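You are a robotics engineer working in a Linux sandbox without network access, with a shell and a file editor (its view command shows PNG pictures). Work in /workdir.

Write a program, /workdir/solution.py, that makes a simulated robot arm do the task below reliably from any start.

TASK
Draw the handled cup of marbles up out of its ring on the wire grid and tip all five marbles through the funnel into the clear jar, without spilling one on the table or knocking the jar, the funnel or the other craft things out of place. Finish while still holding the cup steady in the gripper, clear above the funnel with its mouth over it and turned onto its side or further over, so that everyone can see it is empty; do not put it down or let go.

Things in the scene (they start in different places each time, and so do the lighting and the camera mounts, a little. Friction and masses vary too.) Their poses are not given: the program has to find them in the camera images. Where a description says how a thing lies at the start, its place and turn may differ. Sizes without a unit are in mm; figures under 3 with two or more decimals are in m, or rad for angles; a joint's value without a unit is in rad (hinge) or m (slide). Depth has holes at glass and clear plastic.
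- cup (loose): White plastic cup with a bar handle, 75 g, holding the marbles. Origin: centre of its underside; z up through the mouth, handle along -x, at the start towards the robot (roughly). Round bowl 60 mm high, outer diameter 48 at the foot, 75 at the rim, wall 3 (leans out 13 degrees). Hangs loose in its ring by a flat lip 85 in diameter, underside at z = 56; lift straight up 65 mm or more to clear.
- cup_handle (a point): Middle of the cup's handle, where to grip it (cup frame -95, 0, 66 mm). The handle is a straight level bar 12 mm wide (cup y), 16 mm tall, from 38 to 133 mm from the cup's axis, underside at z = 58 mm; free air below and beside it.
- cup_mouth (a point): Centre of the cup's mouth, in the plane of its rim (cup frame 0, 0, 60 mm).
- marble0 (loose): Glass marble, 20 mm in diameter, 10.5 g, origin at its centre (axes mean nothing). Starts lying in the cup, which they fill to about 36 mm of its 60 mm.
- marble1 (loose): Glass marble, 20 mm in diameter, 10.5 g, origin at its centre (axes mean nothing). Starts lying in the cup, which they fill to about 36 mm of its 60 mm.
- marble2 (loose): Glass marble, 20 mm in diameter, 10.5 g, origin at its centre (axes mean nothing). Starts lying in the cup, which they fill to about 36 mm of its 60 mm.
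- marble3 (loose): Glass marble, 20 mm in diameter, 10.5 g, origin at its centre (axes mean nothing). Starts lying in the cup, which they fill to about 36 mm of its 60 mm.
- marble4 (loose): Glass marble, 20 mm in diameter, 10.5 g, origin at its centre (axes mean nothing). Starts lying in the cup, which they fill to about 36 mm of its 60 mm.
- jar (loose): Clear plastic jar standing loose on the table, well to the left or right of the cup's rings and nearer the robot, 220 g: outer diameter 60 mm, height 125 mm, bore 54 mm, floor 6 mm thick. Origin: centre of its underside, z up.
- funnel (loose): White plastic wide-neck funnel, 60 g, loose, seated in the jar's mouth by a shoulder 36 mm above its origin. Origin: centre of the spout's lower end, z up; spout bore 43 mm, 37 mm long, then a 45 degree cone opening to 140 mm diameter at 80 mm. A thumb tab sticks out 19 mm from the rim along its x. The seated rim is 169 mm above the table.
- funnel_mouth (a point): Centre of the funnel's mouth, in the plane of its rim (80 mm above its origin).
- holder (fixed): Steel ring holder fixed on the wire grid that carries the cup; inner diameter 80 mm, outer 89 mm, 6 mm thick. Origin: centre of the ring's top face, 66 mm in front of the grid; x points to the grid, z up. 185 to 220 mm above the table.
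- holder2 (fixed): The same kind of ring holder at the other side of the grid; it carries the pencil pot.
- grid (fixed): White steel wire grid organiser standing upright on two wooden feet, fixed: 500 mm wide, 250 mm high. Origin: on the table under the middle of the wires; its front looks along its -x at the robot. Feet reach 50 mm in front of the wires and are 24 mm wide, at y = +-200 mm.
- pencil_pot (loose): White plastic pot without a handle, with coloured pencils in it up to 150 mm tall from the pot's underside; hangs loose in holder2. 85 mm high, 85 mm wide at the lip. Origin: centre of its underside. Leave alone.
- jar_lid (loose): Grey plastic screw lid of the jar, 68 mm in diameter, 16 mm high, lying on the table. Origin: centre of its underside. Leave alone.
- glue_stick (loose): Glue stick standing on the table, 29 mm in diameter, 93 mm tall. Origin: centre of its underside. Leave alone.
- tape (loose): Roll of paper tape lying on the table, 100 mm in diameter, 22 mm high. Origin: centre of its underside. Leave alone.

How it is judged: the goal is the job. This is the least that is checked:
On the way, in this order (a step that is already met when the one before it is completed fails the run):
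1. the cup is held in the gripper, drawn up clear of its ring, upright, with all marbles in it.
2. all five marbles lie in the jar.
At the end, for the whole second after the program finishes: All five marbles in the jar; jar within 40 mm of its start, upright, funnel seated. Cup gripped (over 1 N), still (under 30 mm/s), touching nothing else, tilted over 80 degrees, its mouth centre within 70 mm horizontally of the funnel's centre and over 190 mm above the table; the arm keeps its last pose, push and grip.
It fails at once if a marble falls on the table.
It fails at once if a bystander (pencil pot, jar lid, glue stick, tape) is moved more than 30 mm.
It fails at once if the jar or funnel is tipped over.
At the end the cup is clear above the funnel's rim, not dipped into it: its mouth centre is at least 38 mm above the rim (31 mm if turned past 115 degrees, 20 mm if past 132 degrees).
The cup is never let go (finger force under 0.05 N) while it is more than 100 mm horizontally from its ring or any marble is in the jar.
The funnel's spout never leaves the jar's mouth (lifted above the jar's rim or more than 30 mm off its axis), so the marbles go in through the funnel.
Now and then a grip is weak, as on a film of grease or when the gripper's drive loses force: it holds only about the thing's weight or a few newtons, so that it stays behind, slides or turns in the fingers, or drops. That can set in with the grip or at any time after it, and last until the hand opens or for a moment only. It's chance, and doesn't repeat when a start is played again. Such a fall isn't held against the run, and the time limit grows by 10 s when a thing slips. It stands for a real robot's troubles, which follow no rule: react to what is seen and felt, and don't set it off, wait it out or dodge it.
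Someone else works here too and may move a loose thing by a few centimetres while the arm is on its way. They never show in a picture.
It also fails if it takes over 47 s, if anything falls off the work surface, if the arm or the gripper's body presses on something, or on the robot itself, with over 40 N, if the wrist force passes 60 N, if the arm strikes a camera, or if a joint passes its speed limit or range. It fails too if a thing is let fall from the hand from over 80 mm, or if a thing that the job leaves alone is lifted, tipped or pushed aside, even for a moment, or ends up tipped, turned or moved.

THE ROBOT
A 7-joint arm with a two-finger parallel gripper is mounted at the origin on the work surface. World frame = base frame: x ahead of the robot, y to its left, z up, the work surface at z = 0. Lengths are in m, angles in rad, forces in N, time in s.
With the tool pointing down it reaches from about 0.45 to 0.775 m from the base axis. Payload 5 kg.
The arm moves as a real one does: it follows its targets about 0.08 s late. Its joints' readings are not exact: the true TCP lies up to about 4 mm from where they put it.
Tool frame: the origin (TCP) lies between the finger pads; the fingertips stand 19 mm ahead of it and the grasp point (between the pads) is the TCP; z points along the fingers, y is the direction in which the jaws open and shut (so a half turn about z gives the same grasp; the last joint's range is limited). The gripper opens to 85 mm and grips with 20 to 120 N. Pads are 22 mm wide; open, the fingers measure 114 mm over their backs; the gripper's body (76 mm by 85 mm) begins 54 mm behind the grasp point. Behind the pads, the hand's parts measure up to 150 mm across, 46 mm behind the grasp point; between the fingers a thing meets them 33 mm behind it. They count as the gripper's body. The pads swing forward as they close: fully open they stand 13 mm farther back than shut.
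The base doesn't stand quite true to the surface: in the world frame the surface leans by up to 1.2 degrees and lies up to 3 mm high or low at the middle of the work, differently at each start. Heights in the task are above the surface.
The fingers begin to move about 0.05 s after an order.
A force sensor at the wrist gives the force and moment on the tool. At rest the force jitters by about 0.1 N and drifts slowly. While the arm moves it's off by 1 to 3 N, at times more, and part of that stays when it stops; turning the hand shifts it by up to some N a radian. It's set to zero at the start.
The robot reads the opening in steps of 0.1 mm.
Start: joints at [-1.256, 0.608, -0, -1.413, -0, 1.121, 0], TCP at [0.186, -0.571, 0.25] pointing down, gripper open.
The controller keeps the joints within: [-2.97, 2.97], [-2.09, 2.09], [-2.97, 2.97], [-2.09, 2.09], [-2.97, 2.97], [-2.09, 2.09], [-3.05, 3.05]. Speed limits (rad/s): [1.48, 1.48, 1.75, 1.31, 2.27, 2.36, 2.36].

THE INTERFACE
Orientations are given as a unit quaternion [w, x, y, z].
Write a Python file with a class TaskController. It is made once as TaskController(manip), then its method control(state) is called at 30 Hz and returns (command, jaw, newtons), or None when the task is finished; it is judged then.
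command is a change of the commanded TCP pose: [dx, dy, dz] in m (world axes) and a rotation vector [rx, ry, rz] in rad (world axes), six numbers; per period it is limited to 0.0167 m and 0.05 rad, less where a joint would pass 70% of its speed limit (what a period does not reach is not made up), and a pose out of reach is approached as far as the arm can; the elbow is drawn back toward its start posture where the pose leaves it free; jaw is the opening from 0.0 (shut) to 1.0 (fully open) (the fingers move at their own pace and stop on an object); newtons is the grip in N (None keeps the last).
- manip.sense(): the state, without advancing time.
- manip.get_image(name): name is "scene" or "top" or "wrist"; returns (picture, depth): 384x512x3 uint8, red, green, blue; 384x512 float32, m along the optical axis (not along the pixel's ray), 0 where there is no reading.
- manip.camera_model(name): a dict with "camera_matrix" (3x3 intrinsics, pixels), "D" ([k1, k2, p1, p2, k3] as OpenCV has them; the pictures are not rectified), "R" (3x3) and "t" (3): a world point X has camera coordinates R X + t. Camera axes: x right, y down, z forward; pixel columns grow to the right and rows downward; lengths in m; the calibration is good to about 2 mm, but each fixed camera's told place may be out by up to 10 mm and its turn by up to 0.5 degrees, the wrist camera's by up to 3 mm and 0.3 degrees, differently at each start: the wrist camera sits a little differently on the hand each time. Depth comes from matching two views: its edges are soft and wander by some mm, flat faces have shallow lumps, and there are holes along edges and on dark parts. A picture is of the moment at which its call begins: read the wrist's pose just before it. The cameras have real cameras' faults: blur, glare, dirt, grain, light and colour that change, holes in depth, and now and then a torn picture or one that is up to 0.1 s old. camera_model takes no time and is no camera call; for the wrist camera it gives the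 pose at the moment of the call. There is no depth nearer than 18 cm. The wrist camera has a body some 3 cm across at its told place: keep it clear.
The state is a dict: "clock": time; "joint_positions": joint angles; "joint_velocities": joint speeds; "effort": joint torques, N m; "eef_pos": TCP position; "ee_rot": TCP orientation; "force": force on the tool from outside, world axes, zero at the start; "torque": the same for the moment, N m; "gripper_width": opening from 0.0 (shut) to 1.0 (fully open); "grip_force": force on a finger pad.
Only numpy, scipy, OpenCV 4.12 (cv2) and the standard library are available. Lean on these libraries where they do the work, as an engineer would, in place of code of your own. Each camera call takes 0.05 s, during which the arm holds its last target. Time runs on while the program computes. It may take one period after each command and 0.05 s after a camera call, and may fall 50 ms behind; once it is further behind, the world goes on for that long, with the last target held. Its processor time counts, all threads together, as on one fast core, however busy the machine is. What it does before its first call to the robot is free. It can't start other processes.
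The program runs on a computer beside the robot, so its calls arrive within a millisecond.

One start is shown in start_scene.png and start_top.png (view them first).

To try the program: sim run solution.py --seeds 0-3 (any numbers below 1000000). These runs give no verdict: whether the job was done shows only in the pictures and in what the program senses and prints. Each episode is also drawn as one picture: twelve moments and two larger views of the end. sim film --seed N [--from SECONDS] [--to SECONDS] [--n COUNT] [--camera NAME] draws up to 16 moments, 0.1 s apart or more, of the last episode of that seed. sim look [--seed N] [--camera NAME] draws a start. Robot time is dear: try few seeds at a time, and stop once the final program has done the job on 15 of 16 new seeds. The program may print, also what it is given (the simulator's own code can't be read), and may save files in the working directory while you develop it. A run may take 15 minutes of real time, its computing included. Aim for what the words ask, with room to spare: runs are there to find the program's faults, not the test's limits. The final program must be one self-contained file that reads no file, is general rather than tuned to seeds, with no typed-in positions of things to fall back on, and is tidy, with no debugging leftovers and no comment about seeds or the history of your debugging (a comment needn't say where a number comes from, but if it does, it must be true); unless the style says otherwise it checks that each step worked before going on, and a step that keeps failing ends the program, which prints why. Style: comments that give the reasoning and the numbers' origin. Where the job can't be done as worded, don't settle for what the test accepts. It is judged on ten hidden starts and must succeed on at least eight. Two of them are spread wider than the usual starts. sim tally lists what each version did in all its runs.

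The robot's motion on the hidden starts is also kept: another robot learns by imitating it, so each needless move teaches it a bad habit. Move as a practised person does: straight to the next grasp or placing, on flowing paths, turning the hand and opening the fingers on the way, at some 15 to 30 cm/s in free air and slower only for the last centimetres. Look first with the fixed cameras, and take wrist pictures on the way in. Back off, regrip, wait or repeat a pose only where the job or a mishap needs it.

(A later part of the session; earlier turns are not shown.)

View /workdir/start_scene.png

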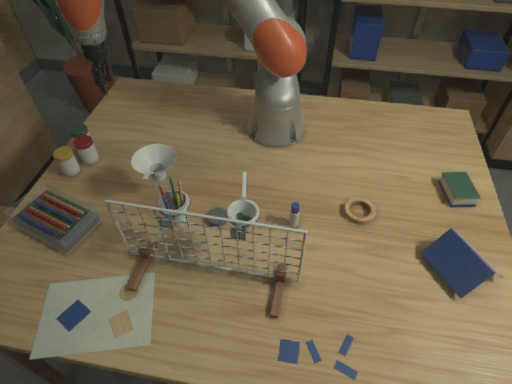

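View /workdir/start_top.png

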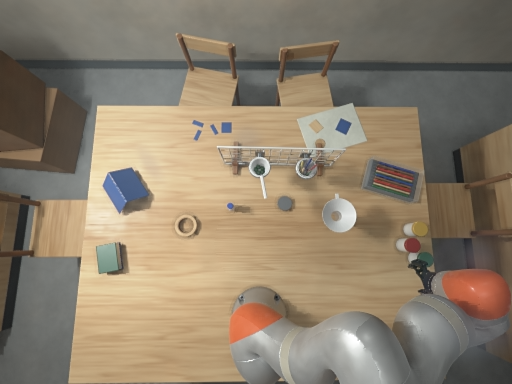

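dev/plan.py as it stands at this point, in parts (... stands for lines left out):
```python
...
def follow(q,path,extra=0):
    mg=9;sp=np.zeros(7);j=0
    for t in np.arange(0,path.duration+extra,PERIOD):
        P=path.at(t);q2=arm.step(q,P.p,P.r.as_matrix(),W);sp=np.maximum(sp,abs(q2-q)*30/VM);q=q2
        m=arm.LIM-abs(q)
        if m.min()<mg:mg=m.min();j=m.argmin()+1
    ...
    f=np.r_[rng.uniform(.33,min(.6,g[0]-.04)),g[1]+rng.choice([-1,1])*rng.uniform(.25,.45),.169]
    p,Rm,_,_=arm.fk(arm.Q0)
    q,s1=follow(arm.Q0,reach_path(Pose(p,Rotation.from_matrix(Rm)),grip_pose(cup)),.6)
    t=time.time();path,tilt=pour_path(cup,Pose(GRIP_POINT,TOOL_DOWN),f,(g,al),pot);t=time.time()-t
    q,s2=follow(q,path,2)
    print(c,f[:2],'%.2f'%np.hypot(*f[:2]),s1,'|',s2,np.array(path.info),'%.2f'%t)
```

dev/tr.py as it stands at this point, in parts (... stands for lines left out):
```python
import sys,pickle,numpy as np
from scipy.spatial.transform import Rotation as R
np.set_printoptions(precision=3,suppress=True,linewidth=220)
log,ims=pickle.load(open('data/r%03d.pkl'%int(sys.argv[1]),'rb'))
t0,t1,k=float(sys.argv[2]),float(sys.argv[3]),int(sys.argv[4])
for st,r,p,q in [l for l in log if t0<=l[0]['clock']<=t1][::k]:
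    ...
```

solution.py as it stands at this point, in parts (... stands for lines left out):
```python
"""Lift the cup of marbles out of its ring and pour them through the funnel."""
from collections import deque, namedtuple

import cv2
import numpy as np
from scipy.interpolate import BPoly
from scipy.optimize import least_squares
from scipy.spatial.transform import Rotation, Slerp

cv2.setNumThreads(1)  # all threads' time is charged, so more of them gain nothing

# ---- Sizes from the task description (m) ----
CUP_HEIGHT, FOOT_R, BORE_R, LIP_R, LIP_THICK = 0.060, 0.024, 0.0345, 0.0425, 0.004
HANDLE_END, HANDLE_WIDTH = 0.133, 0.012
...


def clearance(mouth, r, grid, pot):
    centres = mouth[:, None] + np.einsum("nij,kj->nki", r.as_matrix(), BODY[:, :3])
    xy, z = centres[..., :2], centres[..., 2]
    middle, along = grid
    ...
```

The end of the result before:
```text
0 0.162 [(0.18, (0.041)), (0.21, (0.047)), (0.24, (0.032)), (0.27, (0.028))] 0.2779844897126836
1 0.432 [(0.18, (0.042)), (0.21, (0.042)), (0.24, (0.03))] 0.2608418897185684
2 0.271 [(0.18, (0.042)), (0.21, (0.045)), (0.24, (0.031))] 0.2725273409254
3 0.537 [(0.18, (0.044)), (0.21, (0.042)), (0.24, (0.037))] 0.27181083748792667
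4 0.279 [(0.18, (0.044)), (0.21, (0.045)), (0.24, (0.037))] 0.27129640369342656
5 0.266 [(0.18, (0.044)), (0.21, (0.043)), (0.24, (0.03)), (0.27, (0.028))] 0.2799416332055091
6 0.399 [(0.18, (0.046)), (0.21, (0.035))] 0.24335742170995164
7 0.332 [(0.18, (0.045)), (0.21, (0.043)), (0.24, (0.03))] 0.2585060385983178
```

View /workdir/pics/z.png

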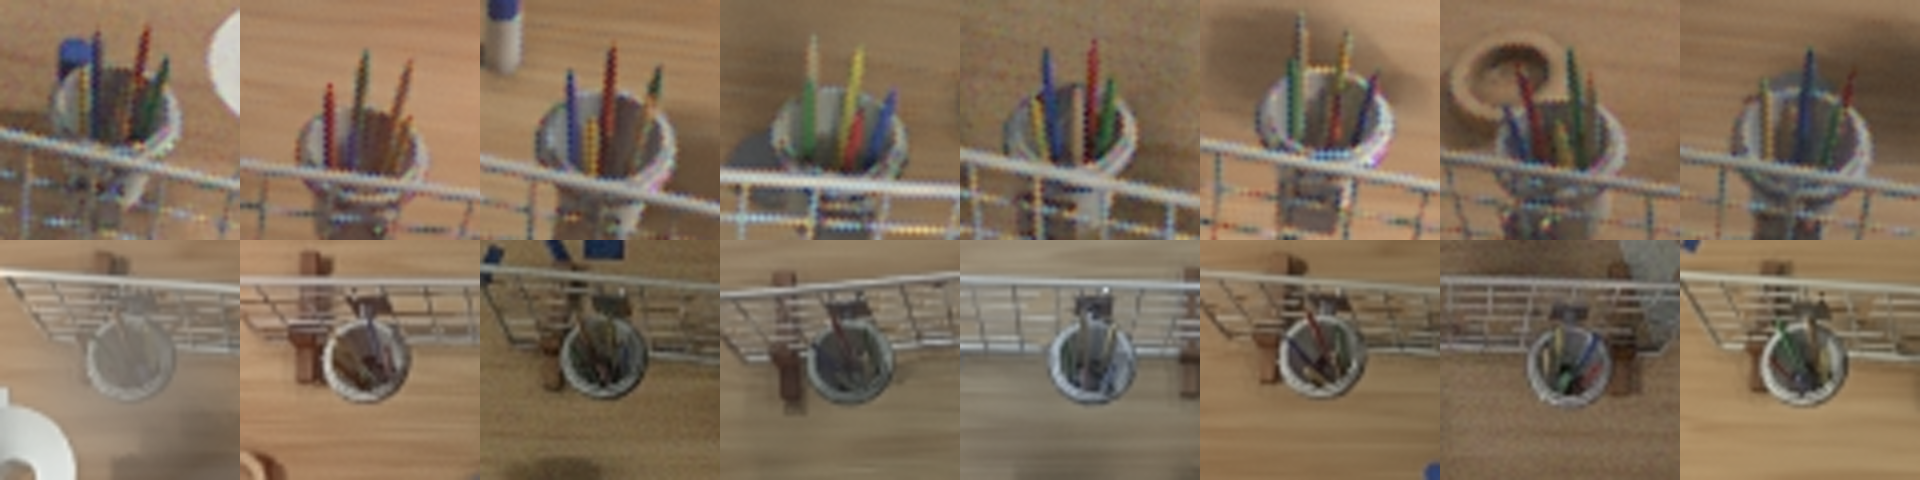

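```bash
cd /workdir; cat > solution.py <<'E'
"""Lift the cup of marbles out of its ring and pour them through the funnel.

1. The two fixed cameras find the cup, the funnel, the grid and the pencil pot in depth.
2. The hand arcs to the handle from above; wrist pictures on the way in refine the grip
   and tie the fixed cameras' results to the arm's own frame.
3. One continuous path lifts the cup, carries it round the pot and tips it over the funnel.
   The wrist camera watches the cup for slips, the scene camera the funnel for moves.
4. The cup must be seen empty and the funnel's throat clear before the program ends.

Units are m, rad, s and N. The cup frame used here has its origin at the centre of the
mouth, z out of the mouth and the handle along -x.
"""
from collections import deque, namedtuple
from itertools import product

import cv2
import numpy as np
from scipy.interpolate import BPoly
from scipy.optimize import least_squares
from scipy.spatial.transform import Rotation, Slerp

cv2.setNumThreads(1)  # every thread's time is charged, so more threads gain nothing

# ---- Figures from the task description ----
CUP_HEIGHT, FOOT_R, BORE_R, LIP_R, LIP_THICK = 0.060, 0.024, 0.0345, 0.0425, 0.004
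HANDLE_END, HANDLE_WIDTH = 0.133, 0.012
HANDLE_TOP, HANDLE_MID = 0.014, 0.006  # above the mouth
FUNNEL_R, FUNNEL_RIM = 0.070, 0.169
THROAT_DEPTH = 0.043  # the cone runs from 37 to 80 mm above the spout's end
GRID_HEIGHT, GRID_HALF = 0.250, 0.250
RING_R, RING_OFFSET = 0.0445, 0.066
PENCIL_TOP = 0.290  # highest ring 220, pot about 80 below it, pencils 150 tall
JAW_SPAN = 0.085
PERIOD, CAMERA_TIME, ARM_LAG = 1 / 30, 0.05, 0.08
MAX_MOVE, MAX_TURN = 0.0165, 0.049  # just inside the limits of one command

# ---- The arm, fitted to its joint and TCP readings ----
SHOULDER = np.array([0.0, 0.0, 0.36])
HAND_LENGTH = 0.28  # wrist centre to TCP
MIN_FOLD = 0.435  # shoulder to wrist centre; the elbow reaches its limit at 0.412

# ---- Choices ----
# The 22 mm pads cover the named grip point (95 mm out); centring them a little nearer
# the bowl shortens the lever and keeps more of the bowl in the wrist camera's view.
GRIP_POINT = np.array([-0.088, 0.0, HANDLE_MID - 0.003])
GRIP_FORCE = 80.0  # the cup's moment, about 0.1 N m, hangs on pad friction alone
JAW_READY = 0.045 / JAW_SPAN  # 16 mm to spare on each side of the handle
LIFT = 0.070  # straight up; the task asks for 65 mm
RIM_GAP = 0.018  # lowest point of the cup over the rim: puts the mouth 59 mm above it at the end
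# The wall leans out 13 degrees, so marbles start to roll at 77. Passing that slowly lets
# them out one after another: three abreast could just wedge in the 43 mm spout.
TILT_ARRIVE, TILT_SLOW, TILT_END = np.radians([45, 68, 102])
POUR_RATE = 0.2
FREE_SPEED, TURN_RATE, ACCEL = 0.25, 0.9, 0.6
GRIP_TRIES = 4

UP = np.array([0.0, 0.0, 1.0])
TOOL_DOWN = Rotation.from_rotvec([np.pi, 0, 0])  # tool in the cup frame: camera over the bowl

Pose = namedtuple("Pose", "p r")
Cup = namedtuple("Cup", "mouth yaw")
Grid = namedtuple("Grid", "middle along")
View = namedtuple("View", "plane points cup funnel")


class Failure(Exception):
    """A step cannot be made to work; the message says why."""


def heading(angle):
    return np.array([np.cos(angle), np.sin(angle), 0.0])


def yawed(angle):
    return Rotation.from_rotvec(np.multiply.outer(angle, UP))


def pitched(angle):
    return Rotation.from_rotvec(np.multiply.outer(angle, [0.0, 1.0, 0.0]))


def smoothstep(u):
    u = np.clip(u, 0, 1)
    return u * u * (3 - 2 * u)


def beyond(value, slack):
    """The part of `value` outside +-slack."""
    return np.sign(value) * np.maximum(np.abs(value) - slack, 0)


def bezier(points, u):
    return BPoly(np.array(points)[:, None], [0, 1])(u)


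def spread(P, centre):
    """Horizontal distances of points from a centre."""
    return np.hypot(P[..., 0] - centre[0], P[..., 1] - centre[1])


# ------------------------------------------------------------------ perception

class Camera:
    """One camera and its latest picture."""

    def __init__(self, manip, name):
        self.manip, self.name = manip, name
        self.model = manip.camera_model(name)
        self.picture = self.depth = None
        pixels = np.mgrid[:384, :512][::-1].reshape(2, -1).T.astype(np.float32)
        flat = cv2.undistortPoints(pixels[:, None], self.model["camera_matrix"], self.model["D"])
        self.rays = np.dstack([flat.reshape(384, 512, 2), np.ones((384, 512), np.float32)])

    def shoot(self):
        self.model = self.manip.camera_model(self.name)
        self.picture, self.depth = self.manip.get_image(self.name)

    def cloud(self, stride=1):
        """World points of the latest picture that lie over the work area."""
        depth = self.depth[::stride, ::stride]
        seen = depth > 0
        local = self.rays[::stride, ::stride][seen] * depth[seen][:, None]
        P = (local - self.model["t"]) @ self.model["R"]
        # The near edge keeps the robot's base out.
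        return P[(P[:, 0] > 0.17) & (P[:, 0] < 0.9) & (np.abs(P[:, 1]) < 0.65)]

    def pixels(self, local):
        """Pixel (column, row) of camera-frame points; radial distortion is all that matters."""
        flat = local[..., :2] / local[..., 2:]
        r2 = np.minimum((flat ** 2).sum(-1, keepdims=True), 1.0)
        k1, k2, _, _, k3 = self.model["D"]
        K = self.model["camera_matrix"]
        return flat * (1 + r2 * (k1 + r2 * (k2 + r2 * k3))) * np.diag(K)[:2] + K[:2, 2]

    def marble_share(self, outline):
        """Share of the picture inside `outline` (camera frame) that is the marbles' green."""
        inside = np.zeros(self.depth.shape, np.uint8)
        cv2.fillConvexPoly(inside, cv2.convexHull(np.rint(self.pixels(outline)).astype(np.int32)), 1)
        if not inside.any():
            return 0.0
        red, green, blue = cv2.blur(self.picture, (3, 3))[inside > 0].T.astype(float)
        return float(np.mean((green > 1.18 * red + 3) & (green > 1.05 * blue)))


def circle(radius, z, angles=np.linspace(0, 2 * np.pi, 12, endpoint=False)):
    return np.c_[radius * np.cos(angles), radius * np.sin(angles), np.full(len(angles), z)]


def fit_table(P):
    """The table as z = a x + b y + c, by least squares in a narrowing band."""
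    P = P[::7]
    A = np.c_[P[:, :2], np.ones(len(P))]
    plane = np.zeros(3)
    for band in (0.04, 0.015, 0.008):
        near = np.abs(P[:, 2] - A @ plane) < band
        plane = np.linalg.lstsq(A[near], P[near, 2], rcond=None)[0]
    return plane


def table_z(plane, P):
    return P[..., :2] @ plane[:2] + plane[2]


def raised(P, plane):
    """The points high enough to matter, with z as height above the table."""
    H = np.c_[P[:, :2], P[:, 2] - table_z(plane, P)]
    return H[H[:, 2] > 0.12]


def ring_peaks(xy, inner, outer, count, cell=0.005):
    """Centres and scores of the best filled annuli with free space inside and around."""
    if len(xy) < 20:
        return
    origin = xy.min(0) - outer
    index = np.rint((xy - origin) / cell).astype(int)
    filled = np.zeros(index.max(0) + int(outer / cell) + 2, np.float32)
    filled[index[:, 0], index[:, 1]] = 1
    n = int((outer + 0.025) / cell)
    r = np.hypot(*np.mgrid[-n:n + 1, -n:n + 1]) * cell
    ring, around, hole = (r >= inner) & (r <= outer), (r > outer + 0.008) & (r <= n * cell), r < 0.6 * inner
    kernel = ring / ring.sum() - 0.7 * around / around.sum() - 0.3 * hole / hole.sum()
    score = cv2.filter2D(filled, -1, kernel.astype(np.float32), borderType=cv2.BORDER_CONSTANT)
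    for _ in range(count):
        _, best, _, at = cv2.minMaxLoc(score)
        yield origin + cell * np.array(at[::-1]), best
        cv2.circle(score, at, int(outer / cell), -1, -1)


def find_funnel(H):
    """Axis (x, y) of the 45 degree cone whose rim is at the funnel's height, or None."""
    H = H[(H[:, 2] > FUNNEL_RIM - 0.038) & (H[:, 2] < FUNNEL_RIM + 0.008)]
    for centre, score in ring_peaks(H[:, :2], 0.040, FUNNEL_R, 2):
        Q = H[spread(H, centre) < FUNNEL_R + 0.015]
        if score < 0.2 or len(Q) < 100:
            continue
        fit = least_squares(lambda c: spread(Q, c) - (FUNNEL_R - (FUNNEL_RIM - Q[:, 2])),
                            centre, loss="cauchy", f_scale=0.005, x_scale=0.01, max_nfev=12)
        if np.mean(np.abs(fit.fun) < 0.010) > 0.6:  # most points do lie on the cone
            return fit.x
    return None


def find_grid(H):
    """The grid's top rail: the fullest straight line at its height, or None."""
    xy = H[(np.abs(H[:, 2] - GRID_HEIGHT) < 0.015) & (H[:, 0] > 0.35), :2]  # past the parked hand
    best = xy[:0]
    for angle in np.radians(np.arange(-35, 36)):
        offset = xy @ heading(angle)[:2]
        counts, edges = np.histogram(offset, np.arange(0, 1.2, 0.005))
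        on_line = xy[np.abs(offset - edges[counts.argmax()] - 0.0025) < 0.006]
        best = max(best, on_line, key=len)
    if len(best) < 40:
        return None
    line = cv2.fitLine(best.astype(np.float32), cv2.DIST_HUBER, 0, 1e-4, 1e-3).ravel()
    along = line[:2] * np.sign(line[1])
    ends = np.percentile((best - line[2:]) @ along, [1, 99])
    return Grid(line[2:] + along * ends.mean(), along) if ends[1] - ends[0] > GRID_HALF else None


def find_pot(H, grid, cup):
    """Axis (x, y) of the pencil pot: what else hangs in front of the grid, or None."""
    forward = np.array([-grid.along[1], grid.along[0]])
    front, side = (H[:, :2] - grid.middle) @ forward, (H[:, :2] - grid.middle) @ grid.along
    keep = ((H[:, 2] > 0.18) & (H[:, 2] < PENCIL_TOP) & (front > 0.02) & (front < RING_OFFSET + RING_R)
            & (np.abs(side) < GRID_HALF) & (spread(H, cup.mouth) > 2 * RING_R))
    if keep.sum() < 30:
        return None
    side = side[keep]
    ends = np.percentile(side[np.abs(side - np.median(side)) < 0.06], [3, 97])
    return grid.middle + grid.along * ends.mean() + RING_OFFSET * forward


def fit_cup(P, centre, noise):
    """The level cup whose lip lies about `centre`, or None if no handle sticks out there."""
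    offset, r = P[:, :2] - centre, spread(P, centre)
    lip_mid = (BORE_R + LIP_R) / 2
    on_lip = np.abs(r - lip_mid) < 0.006
    if on_lip.sum() < 20:
        return None
    rim = np.percentile(P[on_lip, 2], 65)  # upper points: soft edges sag towards the table
    bar = (r > 0.055) & (r < HANDLE_END + 0.005) & (np.abs(P[:, 2] - rim - HANDLE_TOP) < 0.003 + 3 * noise)
    # Vote for the direction in which a bar lies with free air on both sides.
    yaws = np.radians(np.arange(-70, 71, 2))
    across = np.abs(offset[bar] @ np.array([-np.sin(yaws), np.cos(yaws)]))
    behind = offset[bar] @ np.array([np.cos(yaws), np.sin(yaws)]) < 0
    on_bar = behind & (across < HANDLE_WIDTH / 2 + noise)
    votes = on_bar.sum(0) - (behind & (across > HANDLE_WIDTH + noise) & (across < 0.025)).sum(0)
    k = votes.argmax()
    handle = P[bar][on_bar[:, k]]
    length = 0.005 * len(np.unique(spread(handle, centre) // 0.005))
    lip = P[(r < LIP_R + 0.008) & (np.abs(P[:, 2] - rim) < 2 * noise)]
    if votes[k] < 10 or length < 0.035 or len(lip) < 15:
        return None

    def misfit(v):
        # Points well inside lip or bar cost nothing, so holes in the depth hardly pull the fit.
        sideways = (handle[:, :2] - v[:2]) @ [-np.sin(v[2]), np.cos(v[2])]
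        return np.r_[beyond(spread(lip, v) - lip_mid, 0.002), beyond(sideways, 0.003)]

    v = least_squares(misfit, np.r_[centre, yaws[k]], loss="soft_l1", f_scale=0.003,
                      x_scale=[0.01, 0.01, 0.1], max_nfev=12).x
    return Cup(np.r_[v[:2], np.median(handle[:, 2]) - HANDLE_TOP], v[2])


def find_cup(H):
    """The cup in a fixed camera's points (depth noise about 4 mm), or None."""
    H = H[(H[:, 2] > 0.172) & (H[:, 2] < 0.262)]  # rings at 185 to 220 mm, handle above
    for centre, _ in ring_peaks(H[:, :2], 0.030, 0.046, 4):
        cup = fit_cup(H, centre, 0.004)
        if cup:
            return cup
    return None


def find_cup_near(P, mouth):
    """The cup in the wrist camera's points (noise about 1.5 mm), near where it is expected."""
    P = P[(spread(P, mouth) < 0.18) & (np.abs(P[:, 2] - mouth[2]) < 0.035)]
    for centre, _ in ring_peaks(P[spread(P, mouth) < 0.085, :2], 0.030, 0.044, 1, 0.003):
        return fit_cup(P, centre, 0.0015)
    return None


class SlipWatch:
    """Tells how the cup sits in the fingers from the wrist camera.

    The held cup is too near for depth, so it shows as a hole in the depth picture, whatever
    the light. The hole's right edge is the true outline of the lip (on the left, stereo
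    shadow widens it). Flat pads leave the handle three ways to slip, so a slip is
    (pitch about the jaw axis, slide along the handle, slide out of the fingers).
    """

    ARC = np.pi + np.radians(np.linspace(18, 85, 16))  # the lip right of the handle
    EDGE = np.array([circle(LIP_R - 0.0015, 0, ARC), circle(LIP_R + 0.0015, 0, ARC)])

    def __init__(self, camera, hand):
        self.camera = camera
        R = camera.model["R"]
        self.turn = R @ (hand.r * TOOL_DOWN.inv()).as_matrix()  # unslipped cup axes to camera axes
        self.tcp = R @ hand.p + camera.model["t"]
        self.bias = np.zeros(3)
        self.slips = np.array(list(product(np.radians(np.arange(-12, 57, 2)),
                                           np.arange(-24, 17, 2) / 1000, np.arange(-4, 21, 4) / 1000)))
        self.edges = None

    def in_camera(self, points, slips):
        """Cup-frame points in the camera frame, one set per slip."""
        arms = np.einsum("nij,kj->nki", pitched(slips[:, 0]).as_matrix(), points.reshape(-1, 3) - GRIP_POINT)
        slides = np.c_[slips[:, 1], np.zeros(len(slips)), -slips[:, 2]]
        local = (arms + (slides + self.bias)[:, None]) @ self.turn.T + self.tcp
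        return local.reshape(len(slips), *points.shape)

    def lookup(self, local):
        """Flat pixel indices; points out of view get the index just past the picture."""
        u, v = np.moveaxis(np.rint(self.camera.pixels(local)).astype(int), -1, 0)
        return np.where((u >= 0) & (u < 512) & (v >= 0) & (v < 384), v * 512 + u, 384 * 512)

    def scores(self, edges):
        """1 where all of an outline has background outside it and none inside."""
        far = np.r_[cv2.blur((self.camera.depth > 0.215).astype(np.float32), (5, 5)).ravel(), 0]
        return (far[edges[:, 1]] - far[edges[:, 0]]).mean(1)

    def calibrate(self):
        """Take the latest picture as 'not slipped': absorbs the error of the camera's mount."""
        self.bias = np.zeros(3)
        steps = np.arange(-6, 7) / 1000
        biases = np.array(list(product(steps, steps, steps[3:10:3])))
        local = self.in_camera(self.EDGE, np.zeros((1, 3))) + (biases @ self.turn.T)[:, None, None]
        score = self.scores(self.lookup(local)) - 10 * np.linalg.norm(biases, axis=1)
        self.bias = biases[score.argmax()]
        self.edges = self.lookup(self.in_camera(self.EDGE, self.slips))
        return score.max() > 0.35

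    def measure(self, slip):
        """The slip in the latest picture, if it is clearly not `slip` any more; else None."""
        known = self.scores(self.lookup(self.in_camera(self.EDGE, slip[None])))[0]
        # Slides and turns can look alike; the long lever makes a turn the likelier.
        score = self.scores(self.edges) - 12 * np.abs(self.slips[:, 1:] - slip[1:]).sum(1)
        best = self.slips[score.argmax()]
        mouths = self.in_camera(np.zeros((1, 3)), np.array([slip, best]))
        moved = np.linalg.norm(mouths[1] - mouths[0])
        return best if score.max() > max(0.4, known + 0.3) and moved > 0.005 else None

    def marbles_left(self, slip):
        return self.camera.marble_share(self.in_camera(circle(BORE_R - 0.003, 0), slip[None])[0]) > 0.01


def held(slip):
    """The TCP's pose in the cup frame after a slip."""
    back = pitched(-slip[0])
    return Pose(GRIP_POINT - back.apply([slip[1], 0, -slip[2]]), back * TOOL_DOWN)


# ---------------------------------------------------------------------- motion

class Path:
    """Poses timed by a speed and a turn limit at each, starting and ending at rest."""

    def __init__(self, p, r, speed, turn=TURN_RATE):
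        move = np.linalg.norm(np.diff(p, axis=0), axis=1)
        angle = (r[1:] * r[:-1].inv()).magnitude()
        step = np.maximum(np.hypot(move, 0.2 * angle), 1e-7)  # a turn counts as its arc at 0.2 m
        speed, turn = (np.broadcast_to(limit, len(p))[1:] for limit in (speed, turn))
        v = np.r_[0, step / np.maximum(np.maximum(move / speed, angle / turn), 1e-6)]
        v[-1] = 0
        for i in range(1, len(v)):
            v[i] = min(v[i], np.sqrt(v[i - 1] ** 2 + 2 * ACCEL * step[i - 1]))
        for i in range(len(v) - 2, 0, -1):
            v[i] = min(v[i], np.sqrt(v[i + 1] ** 2 + 2 * ACCEL * step[i]))
        self.t = np.r_[0, np.cumsum(2 * step / (v[1:] + v[:-1]))]
        self.p, self.r, self.duration = p, Slerp(self.t, r), self.t[-1]

    def at(self, t):
        t = np.clip(t, 0, self.duration)
        return Pose(np.array([np.interp(t, self.t, c) for c in self.p.T]), self.r(t))

    def when(self, reached):
        """Time of the first pose for which `reached` is true."""
        return self.t[np.argmax(reached)]


class Glide:
    """Follows a jumping goal smoothly: two first-order lags in a row."""

    def __init__(self, size, lag):
        self.goal, self.half, self.value = np.zeros((3, size))
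        self.gain = PERIOD / (PERIOD + lag)

    def advance(self):
        self.half = self.half + self.gain * (self.goal - self.half)
        self.value = self.value + self.gain * (self.half - self.value)
        return self.value

    def left(self):
        return np.abs(self.goal - self.value)


def turn_between(a, b, u):
    return Slerp([0, 1], Rotation.concatenate([a, b]))(u)


def line_path(start, goal, speed):
    u = np.linspace(0, 1, 40)
    return Path(np.linspace(start.p, goal.p, len(u)), turn_between(start.r, goal.r, u), speed)


def grip_pose(cup):
    return Pose(cup.mouth + yawed(cup.yaw).apply(GRIP_POINT), yawed(cup.yaw) * TOOL_DOWN)


def reach_path(start, goal):
    """An arc that passes above the pencils and ends in a straight drop on to the handle."""
    over = goal.p + 0.07 * UP  # still far enough off for the wrist camera's depth
    arch = min(0.11, 0.4 * spread(start.p, goal.p))
    first = start.p + 0.45 * (goal.p - start.p)
    first[2] = over[2] + arch
    u = np.linspace(0, 1, 120)
    drop = np.linspace(over, goal.p, 30)[1:]
    p = np.vstack([bezier([start.p, first, over + arch * UP, over], u), drop])
    r = turn_between(start.r, goal.r, np.r_[smoothstep(u / 0.8), np.ones(len(drop))])
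    left = np.linalg.norm(p - goal.p, axis=1)
    return Path(p, r, np.interp(left, [0.02, 0.10, 0.25], [0.08, 0.15, FREE_SPEED]))


def tilt_of(r):
    return np.arccos(np.clip(r.apply(UP)[..., 2], -1, 1))


def underside(tilt):
    """How far the tilted cup hangs below the centre of its mouth: by its foot or its lip."""
    c, s = np.cos(tilt), np.sin(tilt)
    return np.maximum(CUP_HEIGHT * c + FOOT_R * s, LIP_R * s + LIP_THICK * np.maximum(c, 0))


def pour_course(cup, funnel, slant, bow, rise):
    """Mouth positions and cup orientations from the ring to the end of the pour.

    slant: angle between the way the cup tips and the line of its handle.
    bow, rise: how far the carry swings towards the robot and upwards.
    """
    # The hand ends up lying on the side that the cup tips to. Tipping along the arm's swing,
    # away from the grid, keeps it in free air and the elbow and wrist joints in range; for a
    # far funnel the direction turns inwards so that the wrist stays within easy reach.
    reach, bearing = np.hypot(*funnel[:2]), np.arctan2(funnel[1], funnel[0])
    side = np.sign(bearing - np.arctan2(cup.mouth[1], cup.mouth[0]))
    grip_reach = reach + GRIP_POINT[0] * np.sin(slant)
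    wrist_reach = min(np.hypot(grip_reach, HAND_LENGTH), 0.64)
    swing = np.arccos((wrist_reach ** 2 - grip_reach ** 2 - HAND_LENGTH ** 2) / (2 * grip_reach * HAND_LENGTH))
    ahead = heading(bearing + side * swing)
    final_yaw = bearing + side * (swing - slant)

    # The pouring edge draws back to just short of the funnel's axis before marbles can
    # leave; their slow roll then carries them to about the throat.
    tip = np.linspace(TILT_ARRIVE, TILT_END, 58)
    edge = np.interp(tip, np.radians([45, 62, 75]), [0.008, -0.006, -0.014])
    over = funnel + np.outer(edge - BORE_R * np.cos(tip), ahead) + np.outer(RIM_GAP + underside(tip), UP)

    clear = cup.mouth + LIFT * UP
    lift = np.linspace(cup.mouth, clear, 30)[:-1]
    chord = (over[0] - clear) * [1, 1, 0]
    arch = bow * side * np.cross(UP, chord) / np.linalg.norm(chord) + (0.02 + rise) * UP
    carry = bezier([clear, clear + (0.03 + rise / 2) * UP, clear + 0.35 * chord + arch,
                    over[0] - 0.12 * chord + arch, over[0]], np.linspace(0, 1, 100))
    done = np.r_[0, np.cumsum(np.linalg.norm(np.diff(carry, axis=0), axis=1))]
    # The cup turns all along the carry, but leans only on the last stretch.
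    turned = np.r_[np.zeros(len(lift)), smoothstep(done / done[-1]), np.ones(len(tip) - 1)]
    lean = TILT_ARRIVE * np.clip(1 - (done[-1] - done) / min(0.14, 0.6 * done[-1]), 0, 1) ** 2
    tilt = np.r_[np.zeros(len(lift)), lean, tip[1:]]
    axis = heading(side * slant + np.pi / 2)
    r = yawed(cup.yaw + (final_yaw - cup.yaw) * turned) * Rotation.from_rotvec(np.outer(tilt, axis))
    return np.vstack([lift, carry, over[1:]]), r


# Balls (x, y, z, radius in the cup frame) that outline lip, foot, handle, fingers and hand.
BALLS = np.vstack([np.c_[circle(LIP_R, 0), np.zeros(12)], np.c_[circle(FOOT_R, -CUP_HEIGHT), np.zeros(12)],
                   [[-0.06, 0, HANDLE_MID, 0.01], [-0.125, 0, HANDLE_MID, 0.01],
                    [GRIP_POINT[0], 0, 0, 0.022], [GRIP_POINT[0], 0, 0.06, 0.055]]])


def clearances(mouth, r, grid, pot):
    """Least distances of cup and hand from the grid and from the pot with its pencils."""
    centres = mouth[:, None] + np.einsum("nij,kj->nki", r.as_matrix(), BALLS[:, :3])
    xy, z = centres[..., :2], centres[..., 2]
    nearest = grid.middle + np.clip((xy - grid.middle) @ grid.along, -GRID_HALF, GRID_HALF)[..., None] * grid.along
    to_grid = np.hypot(np.linalg.norm(xy - nearest, axis=-1), np.maximum(z - GRID_HEIGHT, 0))
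    to_pot = np.hypot(np.maximum(spread(xy, pot) - RING_R, 0), np.maximum(z - PENCIL_TOP, 0))
    return (to_grid - BALLS[:, 3]).min(), (to_pot - BALLS[:, 3]).min()


def pour_path(cup, funnel, grid, pot):
    """The cup's path: the shortest course that keeps clear and within the arm's reach."""
    # With the pot hard by the funnel, give up a little of the aim for room behind the cup.
    gap = spread(funnel, pot)
    funnel = funnel + np.r_[funnel[:2] - pot, 0] / gap * np.clip(0.165 - gap, 0, 0.012)
    best_cost = np.inf
    # Tipping mostly sideways needs the least turning; slimmer slants reach nearer the base.
    for slant, bow, rise in product(np.radians([60, 35, 10]), (0, 0.05, 0.10, 0.16, 0.22), (0, 0.07, 0.16)):
        mouth, r = pour_course(cup, funnel, slant, bow, rise)
        cost = np.linalg.norm(np.diff(mouth, axis=0), axis=1).sum() + rise - 0.15 * slant
        if cost >= best_cost:
            continue
        to_grid, to_pot = clearances(mouth[::3], r[::3], grid, pot)
        fold = np.linalg.norm(mouth + r.apply(GRIP_POINT + HAND_LENGTH * UP) - SHOULDER, axis=1).min()
        # The lip starts only 23 mm from the grid, so no more than about that can be asked there.
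        cost += 30 * (max(0.015 - to_grid, 0) + max(0.035 - to_pot, 0) + max(MIN_FOLD - fold, 0))
        if cost < best_cost:
            best_cost, best = cost, (mouth, r)
            pour_path.info = np.round([np.degrees(slant), bow, rise, to_grid, to_pot, fold], 3)  # DBG
    mouth, r = best
    speed = np.interp(np.linalg.norm(mouth - cup.mouth, axis=1), [0.02, LIFT, 0.14], [0.08, 0.15, FREE_SPEED])
    turn = np.interp(tilt_of(r), [0.5 * TILT_ARRIVE, TILT_ARRIVE, TILT_SLOW, np.pi / 2, TILT_END],
                     [TURN_RATE, 0.7, POUR_RATE, POUR_RATE, 2 * POUR_RATE])
    return Path(mouth, r, speed, turn)


def hand_for(cup_pose, slip):
    """The TCP pose that puts the mouth of a slipped cup where `cup_pose` wants it."""
    # A sag of up to 30 degrees spills nothing, and righting it early would fold the elbow
    # too far, so it is only taken up as the planned tilt grows.
    sag = np.clip(slip[0], 0, max(np.radians(30) - tilt_of(cup_pose.r), 0))
    r, grip = cup_pose.r * pitched(sag), held(slip)
    return Pose(cup_pose.p + r.apply(grip.p), r * grip.r)


# ------------------------------------------------------------------ controller

class TaskController:
    """The steps are generators that yield the TCP pose wanted for each control period."""

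    def __init__(self, manip):
        self.scene, self.top, self.wrist = (Camera(manip, name) for name in ("scene", "top", "wrist"))
        state = manip.sense()
        self.target = self.read(state)
        self.watch = SlipWatch(self.wrist, self.pose)
        self.sent = deque([(state["clock"], self.target)], maxlen=8)
        self.jaw = 1.0
        self.script = self.run()

    def read(self, state):
        self.state = state
        self.pose = Pose(np.array(state["eef_pos"]), Rotation.from_quat(state["ee_rot"], scalar_first=True))
        return self.pose

    def control(self, state):
        self.read(state)
        self.recover_lost_motion()
        try:
            goal = next(self.script, None)
        except Failure as failure:
            print("Stopped:", failure)
            return None
        if goal is None:
            return None
        move, turn = goal.p - self.target.p, (goal.r * self.target.r.inv()).as_rotvec()
        step = np.r_[move, turn] / max(1, np.linalg.norm(move) / MAX_MOVE, np.linalg.norm(turn) / MAX_TURN)
        self.target = self.shifted(self.target, step)
        self.sent.append((state["clock"], self.target))
        return step, self.jaw, GRIP_FORCE

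    @staticmethod
    def shifted(pose, step):
        return Pose(pose.p + step[:3], Rotation.from_rotvec(step[3:]) * pose.r)

    def recover_lost_motion(self):
        """Keep our copy of the target true when joint limits cut a command short.

        The arm should be where the target was ARM_LAG ago, give or take a share of its
        recent travel. Any more than that is motion which was never carried out.
        """
        times = [t for t, _ in self.sent]
        errors = np.array([np.r_[self.pose.p - s.p, (self.pose.r * s.r.inv()).as_rotvec()] for _, s in self.sent])
        error = np.array([np.interp(self.state["clock"] - ARM_LAG, times, e) for e in errors.T])
        # The fixed part of the slack is what the arm gives under load.
        lost = 0.3 * beyond(error, 0.2 * np.ptp(errors, axis=0) + np.repeat([0.001, 0.006], 3))
        if lost.any() and np.linalg.norm(self.state["force"]) < 8:  # not when pressing on something
            self.lost = getattr(self, "lost", 0) + lost  # DBG
            self.target = self.shifted(self.target, lost)
            self.sent = deque(((t, self.shifted(s, lost)) for t, s in self.sent), maxlen=self.sent.maxlen)

    def hold(self, seconds):
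        goal = self.target
        for _ in range(round(seconds / PERIOD)):
            yield goal

    def width(self):
        return self.state["gripper_width"] * JAW_SPAN

    def on_handle(self):
        return abs(self.width() - HANDLE_WIDTH) < 0.005

    # ---- looking

    def survey(self):
        """Find everything with the fixed cameras; returns the cup. Pictures can be faulty, so retry."""
        for _ in range(5):
            self.views = {}
            for camera in (self.scene, self.top):
                camera.shoot()
                P = camera.cloud()
                plane = fit_table(P)
                H = raised(P, plane)
                view = View(plane, H, find_cup(H), find_funnel(H))
                if view.cup and view.funnel is not None:
                    self.views[camera] = view
            # Only the scene camera sees the grid's rail well; the top camera is its check.
            scene = self.views.get(self.scene)
            # Each camera may be some 20 mm out, so they must agree to twice that.
            if scene and all(spread(v.cup.mouth, scene.cup.mouth) < 0.04 and spread(v.funnel, scene.funnel) < 0.04
                             for v in self.views.values()):
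                self.grid = find_grid(scene.points)
                self.pot = find_pot(scene.points, self.grid, scene.cup) if self.grid else None
                if self.pot is not None:
                    self.plane = np.mean([v.plane for v in self.views.values()], axis=0)
                    self.funnel_move = np.zeros(2)
                    mouth = np.mean([v.cup.mouth for v in self.views.values()], axis=0)
                    return Cup(mouth + table_z(self.plane, mouth) * UP,
                               np.mean([v.cup.yaw for v in self.views.values()]))
            yield self.target
        raise Failure("the fixed cameras do not show the cup, the funnel, the grid and the pot")

    def check_funnel(self):
        """Look whether someone has moved the jar since the survey."""
        self.scene.shoot()
        view = self.views[self.scene]
        H = raised(self.scene.cloud(), view.plane)
        seen = find_funnel(H[spread(H, view.funnel + self.funnel_move) < 0.18])
        print("funnel", round(self.state["clock"], 2), None if seen is None else seen - view.funnel)  # DBG
        if seen is not None and spread(seen, view.funnel + self.funnel_move) > 0.006:  # above the fit's scatter
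            self.funnel_move = seen - view.funnel

    def plan_pour(self, cup):
        """The cup, seen by all cameras, shows each fixed camera's offset from the arm's frame."""
        offsets = {camera: (cup.mouth - view.cup.mouth)[:2] for camera, view in self.views.items()}
        xy = np.mean([view.funnel + offsets[camera] for camera, view in self.views.items()], axis=0)
        xy = xy + self.funnel_move
        funnel = np.r_[xy, table_z(self.plane, xy) + FUNNEL_RIM]
        grid = Grid(self.grid.middle + offsets[self.scene], self.grid.along)
        path = pour_path(cup, funnel, grid, self.pot + offsets[self.scene])
        print("plan", funnel, pour_path.info, len(self.views), "%.1f" % path.duration)  # DBG
        return path

    def funnel_blocked(self):
        """Whether the scene camera sees marbles lying in the funnel's throat."""
        self.scene.shoot()
        view = self.views[self.scene]
        xy = view.funnel + self.funnel_move
        throat = np.r_[xy, table_z(view.plane, xy) + FUNNEL_RIM - THROAT_DEPTH]
        outline = throat + np.vstack([circle(0.022, 0.005), circle(0.028, 0.02)])
        share = self.scene.marble_share(outline @ self.scene.model["R"].T + self.scene.model["t"])
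        print("throat", share)  # DBG
        return share > 0.08

    # ---- moving

    def reach(self, cup):
        """Go to the handle, correcting the aim on the way; returns the cup as the wrist sees it."""
        planned = grip_pose(cup)
        path = reach_path(self.target, planned)
        left = np.linalg.norm(path.p - planned.p, axis=1)
        # The last look is 65 mm up, just before the handle gets too near for depth.
        looks = deque(sorted({path.when(left < d) for d in (0.125, 0.09, 0.065)}))
        shift = Glide(4, 0.08)
        self.jaw = JAW_READY
        found, t, extra = [], 0.0, 0
        while t < path.duration or shift.left().max() > 0.001:
            t += PERIOD
            look = bool(looks) and t >= looks[0]
            # The target stands still during a picture, so lead by half of that time.
            pose, s = path.at(t + look * CAMERA_TIME / 2), shift.advance()
            if not looks and t > path.duration - 0.1 and shift.left().max() < 0.002:
                self.jaw = 0.0  # the pads need 0.25 s to reach the handle
            yield Pose(pose.p + s[:3], yawed(s[3]) * pose.r)
            if not look:
                continue
            self.wrist.shoot()
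            P = self.wrist.cloud(2)
            seen = find_cup_near(P, cup.mouth)
            print("wrist", round(self.state["clock"], 2), seen and np.r_[seen.mouth, seen.yaw])  # DBG
            if seen:
                height = P[:, 2] - table_z(self.plane, P)
                found.append(np.r_[seen.mouth, seen.yaw, np.median(height[height < 0.03])])
                # A stale or torn picture gives a stray result, which the median drops.
                middle = np.median(found[-3:], axis=0)
                cup = Cup(middle[:3], middle[3])
                now = grip_pose(cup)
                shift.goal = np.r_[now.p - planned.p, (now.r * planned.r.inv()).as_rotvec()[2]]
            agreed = sum(np.linalg.norm(grip_pose(Cup(f[:3], f[3])).p - grip_pose(cup).p) < 0.003 for f in found)
            if len(looks) > 1 or agreed >= 2:
                looks.popleft()
                t += CAMERA_TIME
            else:  # stay at this height until two pictures agree
                extra += 1
                if extra > 8:
                    raise Failure("the wrist camera does not find the cup sitting level in its ring")
                yield from self.hold(0.1)
                t -= PERIOD
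        self.plane[2] += np.median([f[4] for f in found])  # the table as the hand sees it
        return cup

    def grip(self):
        """Close on the handle; returns whether the grip is sound."""
        self.jaw = 0.0
        for _ in range(round(1.0 / PERIOD)):
            if self.state["grip_force"] > GRIP_FORCE / 2:
                break
            yield self.target
        else:
            return False
        for _ in range(3):
            yield from self.hold(2 * PERIOD)
            self.wrist.shoot()
            if self.on_handle() and self.watch.calibrate():
                print("bias", self.watch.bias, self.state["force"], self.width())  # DBG
                return True
        return False

    def pour(self, cup, path):
        """Lift, carry and tip. Returns the cup's slip in the fingers, or None if it slipped at its ring."""
        tilt, risen = tilt_of(path.r(path.t)), path.p[:, 2] - cup.mouth[2]
        lifted = path.when(risen > LIFT)
        # The grip is checked twice while the ring can still catch the cup, then at intervals.
        looks = [(path.when(risen > h), self.wrist) for h in (0.018, 0.055)]
        looks += [(t, self.wrist) for t in np.arange(lifted + 0.4, path.duration - 0.3, 0.6)]
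        looks += [(path.when(tilt > np.radians(a)), self.scene) for a in (10, 55)]
        looks = deque(sorted(looks, key=lambda look: look[0]))
        slip, shift, planned_move = Glide(3, 0.1), Glide(2, 0.15), self.funnel_move
        t = 0.0
        while True:
            settled = slip.left()[0] < 0.05 and shift.left().max() < 0.005
            if settled and t >= path.duration:
                return slip.goal
            # Neither leave the ring nor let marbles go before a correction is in.
            if settled or lifted + 0.3 < t < path.when(tilt > np.radians(58)):
                t += PERIOD
            look = bool(looks) and t >= looks[0][0]
            pose = path.at(t + look * CAMERA_TIME / 2)
            yield hand_for(Pose(pose.p + np.r_[shift.advance(), 0], pose.r), slip.advance())

            trouble = not self.on_handle() or self.state["grip_force"] < GRIP_FORCE / 4
            if look:
                t += CAMERA_TIME
                if looks.popleft()[1] is self.scene:
                    self.check_funnel()
                    shift.goal = self.funnel_move - planned_move
                else:
                    self.wrist.shoot()
                    seen = self.watch.measure(slip.goal)
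                    if seen is not None:
                        print(f"The cup has slipped: turned {np.degrees(seen[0]):.0f} degrees in the fingers.")
                        print(round(self.state["clock"], 2), seen)  # DBG
                        slip.goal, trouble = seen, True
            if trouble and spread(pose.p, cup.mouth) < 0.015:
                return None
            if self.width() < HANDLE_WIDTH / 3:
                raise Failure("the cup dropped out of the fingers away from its ring")

    def let_go(self, cup):
        """Lower the cup into its ring, as far as it goes without pressing, open and back off."""
        yield from self.hold(0.1)
        grip = grip_pose(cup)
        if self.width() > HANDLE_WIDTH / 3 and np.linalg.norm(self.target.p - grip.p) > 0.003:
            path, free = line_path(self.target, grip, 0.06), np.array(self.state["force"])
            for t in np.arange(0, path.duration + 0.1, PERIOD):
                if np.linalg.norm(self.state["force"] - free) > 8:  # well above the sensor's 3 N error
                    break
                yield path.at(t)
        self.jaw = JAW_READY
        yield from self.hold(0.35)
        path = line_path(self.target, Pose(grip.p + 0.11 * UP, grip.r), 0.2)
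        for t in np.arange(0, path.duration, PERIOD):
            yield path.at(t)

    def confirm(self, slip):
        """Finish once the cup is seen empty and the funnel clear; marbles may need a moment."""
        yield from self.hold(0.2)
        for _ in range(8):
            self.wrist.shoot()
            in_cup, in_funnel = self.watch.marbles_left(slip), self.funnel_blocked()
            if not self.on_handle():
                raise Failure("the cup is no longer in the fingers")
            if not in_cup and not in_funnel:
                return
            yield from self.hold(0.3)
        raise Failure("marbles stay in the " + ("cup" if in_cup else "funnel"))

    def run(self):
        cup = yield from self.survey()
        for _ in range(GRIP_TRIES):
            cup = yield from self.reach(cup)
            self.check_funnel()  # this and the planning happen while the fingers close
            path = self.plan_pour(cup)
            slip = None
            if (yield from self.grip()):
                slip = yield from self.pour(cup, path)
            if slip is not None:
                yield from self.confirm(slip)
                print("lost", getattr(self, "lost", 0))  # DBG
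                print("Done: the cup is empty and the funnel is clear.")
                return
            print("The grip did not hold; setting the cup down to grip again.")
            yield from self.let_go(cup)
        raise Failure(f"no firm grip on the handle in {GRIP_TRIES} tries")
E
python - <<'E'
s=open('dev/plan.py').read()
s=s.replace("P=path.at(t);","P=path.at(t);P=hand_for(P,np.zeros(3)) if extra>1 else P;").replace("path,tilt=pour_path(cup,Pose(GRIP_POINT,TOOL_DOWN),f,(g,al),pot)","path=pour_path(cup,f,Grid(g,al),pot)").replace("np.array(path.info)","pour_path.info,'pot %.2f'%spread(f,pot),arm.fk(q)[3][5]").replace("s1,'|',s2","s2")
open('dev/plan.py','w').write(s)
E
python dev/plan.py
cat > dev/sl.py <<'E'
import sys,pickle,time;sys.path.insert(0,'.')
from solution import *
np.set_printoptions(precision=3,suppress=True,linewidth=200)
for k in sys.argv[1:]:
    log,ims=pickle.load(open('data/r%03d.pkl'%int(k),'rb'))
    W=[i for i in ims if i[0]=='wrist']
    class M:
        def camera_model(s,n):return cur[2]
        def get_image(s,n):return cur[3]
    cur=W[0];cam=Camera(M(),'wrist');st=cur[1];w=SlipWatch(cam,Pose(st['eef_pos'],Rotation.from_quat(st['ee_rot'],scalar_first=True)));prev=False
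    for cur in W:
        g=cur[1]['gripper_width']<.25
        if g:
            cam.shoot();t=time.time()
            if not prev: print('cal',w.calibrate(),w.bias,time.time()-t)
            z=np.zeros(3);t=time.time();m=w.measure(z);t=time.time()-t
            sc=w.scores(w.edges)-12*abs(w.slips[:,1:]).sum(1);b=w.slips[sc.argmax()]
            print('%.2f'%cur[1]['clock'],'known %.2f best %.2f'%(w.scores(w.lookup(w.in_camera(w.EDGE,z[None])))[0],sc.max()),b*[57.3,1e3,1e3],m is not None,'green %.3f'%cam.marble_share(w.in_camera(circle(BORE_R-.003,0),z[None])[0]),'%.3f'%t)
        prev=g
E
python dev/sl.py 0 1
```

```text
[ 0.607 -0.163] [ 0.477 -0.478] 0.68 m  0.46 j4 v 0.50 j1 T 7.0 [60.     0.     0.     0.024  0.18   0.561] pot 0.60 [ 0.214 -0.6    0.213] 0.02
[0.636 0.03 ] [ 0.411 -0.424] 0.59 m  0.23 j4 v 0.58 j1 T 7.3 [60.     0.05   0.     0.024  0.062  0.49 ] pot 0.34 [ 0.157 -0.564  0.213] 0.03
[0.532 0.05 ] [0.49  0.312] 0.58 m  0.19 j4 v 0.56 j1 T 6.2 [60.     0.     0.     0.024  0.114  0.476] pot 0.50 [0.276 0.507 0.213] 0.02
[0.643 0.102] [0.582 0.302] 0.66 m  0.41 j6 v 0.48 j1 T 6.2 [60.     0.     0.     0.024  0.113  0.577] pot 0.42 [0.383 0.512 0.213] 0.02
[0.611 0.076] [ 0.353 -0.449] 0.57 m  0.11 j4 v 0.61 j1 T 7.5 [60.     0.05   0.     0.024  0.054  0.45 ] pot 0.39 [ 0.086 -0.561  0.213] 0.02
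[ 0.656 -0.16 ] [ 0.392 -0.307] 0.50 m  0.15 j4 v 0.46 j1 T 6.9 [60.     0.     0.     0.025  0.119  0.464] pot 0.43 [ 0.16  -0.48   0.213] 0.02
[0.603 0.058] [0.429 0.217] 0.48 m  0.10 j4 v 0.50 j1 T 6.2 [60.     0.     0.     0.024  0.115  0.447] pot 0.41 [0.234 0.432 0.213] 0.03
[ 0.62  -0.037] [0.586 0.419] 0.72 m  0.26 j4 v 0.56 j1 T 7.2 [60.     0.16   0.     0.024  0.034  0.502] pot 0.23 [0.325 0.545 0.213] 0.04
[ 0.641 -0.112] [0.361 0.395] 0.54 m  0.13 j4 v 0.69 j1 T 7.4 [60.     0.05   0.     0.024  0.054  0.456] pot 0.39 [0.103 0.528 0.213] 0.02
[ 0.646 -0.045] [0.57  0.499] 0.76 m  0.40 j4 v 0.55 j1 T 7.4 [60.     0.1    0.     0.024  0.049  0.543] pot 0.29 [0.288 0.565 0.213] 0.04
[ 0.61  -0.157] [0.341 0.348] 0.49 m  0.06 j4 v 0.66 j7 T 7.5 [60.     0.05   0.07   0.024  0.046  0.434] pot 0.38 [0.088 0.489 0.213] 0.04
[ 0.628 -0.217] [ 0.557 -0.348] 0.66 m  0.43 j6 v 0.43 j1 T 6.1 [60.     0.     0.     0.024  0.13   0.594] pot 0.38 [ 0.341 -0.541  0.213] 0.03
[ 0.596 -0.123] [0.364 0.295] 0.47 m  0.11 j4 v 0.54 j1 T 7.4 [35.     0.05   0.07   0.025  0.037  0.449] pot 0.30 [0.145 0.485 0.24 ] 0.05
[ 0.625 -0.1  ] [0.589 0.334] 0.68 m  0.10 j4 v 0.57 j1 T 7.3 [60.     0.22   0.     0.016  0.052  0.448] pot 0.22 [0.368 0.521 0.213] 0.04
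[0.601 0.12 ] [ 0.442 -0.399] 0.60 m  0.16 j4 v 0.59 j1 T 7.4 [60.     0.05   0.     0.025  0.037  0.467] pot 0.33 [ 0.198 -0.556  0.213] 0.03
[ 0.524 -0.119] [0.53  0.238] 0.58 m  0.15 j4 v 0.51 j1 T 7.0 [60.     0.1    0.07   0.025  0.013  0.464] pot 0.13 [0.34  0.47  0.213] 0.05
[ 0.587 -0.141] [0.568 0.34 ] 0.66 m  0.20 j4 v 0.61 j1 T 7.4 [60.     0.16   0.07   0.025  0.044  0.481] pot 0.25 [0.352 0.533 0.213] 0.03
[ 0.575 -0.041] [ 0.58  -0.311] 0.66 m  0.30 j4 v 0.44 j1 T 6.7 [60.     0.     0.     0.024  0.178  0.515] pot 0.53 [ 0.376 -0.517  0.213] 0.02
[ 0.642 -0.164] [0.482 0.32 ] 0.58 m  0.25 j4 v 0.68 j1 T 7.1 [60.     0.05   0.     0.024  0.035  0.498] pot 0.32 [0.263 0.511 0.213] 0.04
[ 0.562 -0.135] [ 0.582 -0.363] 0.69 m  0.30 j4 v 0.40 j1 T 6.7 [60.     0.     0.     0.025  0.172  0.513] pot 0.49 [ 0.347 -0.533  0.213] 0.04
[0.573 0.059] [ 0.465 -0.455] 0.65 m  0.16 j4 v 0.61 j1 T 7.3 [60.     0.1    0.     0.024  0.035  0.466] pot 0.30 [ 0.215 -0.602  0.213] 0.03
[0.571 0.082] [0.563 0.383] 0.68 m  0.30 j4 v 0.50 j1 T 6.8 [60.     0.     0.     0.024  0.117  0.513] pot 0.50 [0.324 0.548 0.213] 0.02
[ 0.647 -0.192] [ 0.512 -0.381] 0.64 m  0.41 j6 v 0.48 j1 T 6.2 [60.     0.     0.     0.025  0.147  0.591] pot 0.47 [ 0.284 -0.56   0.213] 0.04
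[0.633 0.087] [0.462 0.441] 0.64 m  0.39 j6 v 0.58 j1 T 6.7 [60.     0.     0.     0.025  0.111  0.564] pot 0.59 [0.214 0.59  0.213] 0.03
[0.549 0.208] [ 0.347 -0.334] 0.48 m  0.08 j4 v 0.57 j7 T 7.6 [60.     0.     0.07   0.024  0.036  0.439] pot 0.37 [ 0.098 -0.482  0.213] 0.02
[ 0.604 -0.154] [0.521 0.376] 0.64 m  0.16 j4 v 0.60 j1 T 7.6 [60.     0.16   0.07   0.024  0.032  0.467] pot 0.31 [0.296 0.558 0.213] 0.03
[0.637 0.07 ] [ 0.44  -0.282] 0.52 m  0.19 j4 v 0.57 j1 T 6.7 [60.     0.     0.     0.024  0.035  0.478] pot 0.25 [ 0.225 -0.476  0.213] 0.02
[ 0.625 -0.06 ] [0.595 0.508] 0.78 m  0.28 j4 v 0.63 j4 T 7.8 [60.     0.16   0.     0.024  0.053  0.508] pot 0.31 [0.309 0.555 0.213] 0.03
[ 0.62  -0.094] [ 0.484 -0.223] 0.53 m  0.25 j4 v 0.41 j1 T 6.5 [60.     0.     0.     0.024  0.172  0.495] pot 0.40 [ 0.298 -0.445  0.213] 0.02
[ 0.588 -0.187] [ 0.515 -0.491] 0.71 m  0.46 j4 v 0.45 j1 T 7.2 [60.     0.     0.     0.024  0.144  0.562] pot 0.54 [ 0.241 -0.587  0.213] 0.02
[ 0.645 -0.094] [0.599 0.335] 0.69 m  0.36 j4 v 0.59 j1 T 6.9 [60.     0.1    0.     0.025  0.036  0.533] pot 0.20 [0.373 0.516 0.213] 0.02
[0.55  0.095] [ 0.378 -0.442] 0.58 m  0.16 j4 v 0.58 j1 T 7.4 [60.     0.05   0.07   0.024  0.038  0.468] pot 0.37 [ 0.116 -0.566  0.213] 0.03
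[0.6   0.114] [ 0.428 -0.319] 0.53 m  0.11 j4 v 0.55 j1 T 7.1 [60.     0.05   0.     0.024  0.052  0.451] pot 0.28 [ 0.2   -0.497  0.213] 0.02
[0.666 0.044] [ 0.39  -0.416] 0.57 m  0.22 j4 v 0.61 j1 T 7.3 [60.     0.05   0.     0.024  0.063  0.486] pot 0.36 [ 0.134 -0.551  0.213] 0.02
[0.529 0.155] [0.421 0.487] 0.64 m  0.20 j4 v 0.55 j1 T 6.8 [60.     0.     0.     0.024  0.127  0.48 ] pot 0.56 [0.16  0.612 0.213] 0.02
[0.661 0.032] [0.422 0.235] 0.48 m  0.11 j4 v 0.54 j1 T 6.4 [60.     0.     0.     0.024  0.094  0.449] pot 0.47 [0.22  0.442 0.213] 0.03
[0.65  0.109] [ 0.593 -0.256] 0.65 m  0.21 j4 v 0.57 j1 T 6.9 [60.     0.16   0.     0.025  0.043  0.485] pot 0.19 [ 0.413 -0.483  0.213] 0.03
[0.607 0.108] [0.47  0.316] 0.57 m  0.33 j4 v 0.48 j1 T 6.6 [60.     0.     0.     0.024  0.162  0.524] pot 0.47 [0.251 0.506 0.213] 0.02
[ 0.557 -0.195] [ 0.524 -0.441] 0.69 m  0.34 j4 v 0.42 j1 T 6.8 [60.     0.     0.     0.024  0.176  0.527] pot 0.51 [ 0.268 -0.577  0.213] 0.02
[ 0.658 -0.088] [0.445 0.376] 0.58 m  0.15 j4 v 0.62 j1 T 7.3 [60.     0.1    0.     0.024  0.059  0.463] pot 0.31 [0.206 0.54  0.213] 0.03
cal True [-0.001  0.     0.   ] 0.08147406578063965
5.00 known 1.00 best 1.00 [0. 0. 0.] False green 0.346 0.003
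5.52 known 0.16 best 0.97 [10.001  2.     0.   ] True green 0.330 0.002
6.03 known 0.15 best 0.97 [8.001 2.    0.   ] True green 0.329 0.003
6.55 known 0.17 best 0.97 [10.001  2.     0.   ] True green 0.336 0.003
7.07 known 0.16 best 0.97 [8.001 2.    0.   ] True green 0.363 0.003
7.58 known 0.17 best 0.97 [10.001  2.     0.   ] True green 0.386 0.003
8.10 known 0.13 best 0.75 [10.001  2.     0.   ] True green 0.381 0.002
8.62 known 0.14 best 0.48 [8.001 2.    0.   ] True green 0.233 0.002
9.13 known -0.16 best 0.38 [10.001  2.     0.   ] False green 0.225 0.002
9.65 known 0.05 best 0.29 [8.001 2.    0.   ] False green 0.206 0.002
10.17 known -0.11 best 0.36 [12.001  2.     0.   ] False green 0.038 0.002
10.68 known -0.13 best 0.30 [22.002  4.     0.   ] False green 0.001 0.002
11.20 known -0.02 best 0.36 [10.001  2.     0.   ] False green 0.001 0.002
11.72 known 0.08 best 0.57 [16.001  2.     0.   ] True green 0.001 0.002
12.60 known 0.18 best 0.60 [10.001  2.     0.   ] True green 0.001 0.002
cal True [-0.001  0.     0.   ] 0.027103662490844727
4.79 known 0.97 best 0.97 [0. 0. 0.] False green 0.333 0.002
5.31 known 0.86 best 0.97 [-4.  2.  0.] False green 0.331 0.002
5.83 known 0.69 best 0.80 [8.001 0.    0.   ] False green 0.336 0.002
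6.34 known 0.90 best 0.97 [-2.  2.  0.] False green 0.329 0.002
6.86 known 0.88 best 0.97 [-2.  2.  0.] False green 0.330 0.002
7.38 known 0.45 best 0.59 [-2.  2.  0.] False green 0.279 0.002
7.89 known 0.34 best 0.46 [-2.  2.  0.] False green 0.215 0.002
8.41 known 0.32 best 0.40 [44.003  0.     0.   ] False green 0.217 0.002
8.93 known 0.34 best 0.41 [-2.  2.  0.] False green 0.224 0.002
9.44 known 0.30 best 0.36 [-4.  2.  0.] False green 0.150 0.002
9.96 known 0.52 best 0.61 [-4.  2.  0.] False green 0.016 0.002
10.47 known 0.61 best 0.67 [-6.  2.  0.] False green 0.000 0.002
10.99 known 0.75 best 0.76 [-6.  2.  0.] False green 0.000 0.002
11.51 known 0.74 best 0.78 [-6.  2.  0.] False green 0.000 0.002
12.29 known 0.75 best 0.80 [-6.  2.  0.] False green 0.000 0.002
```

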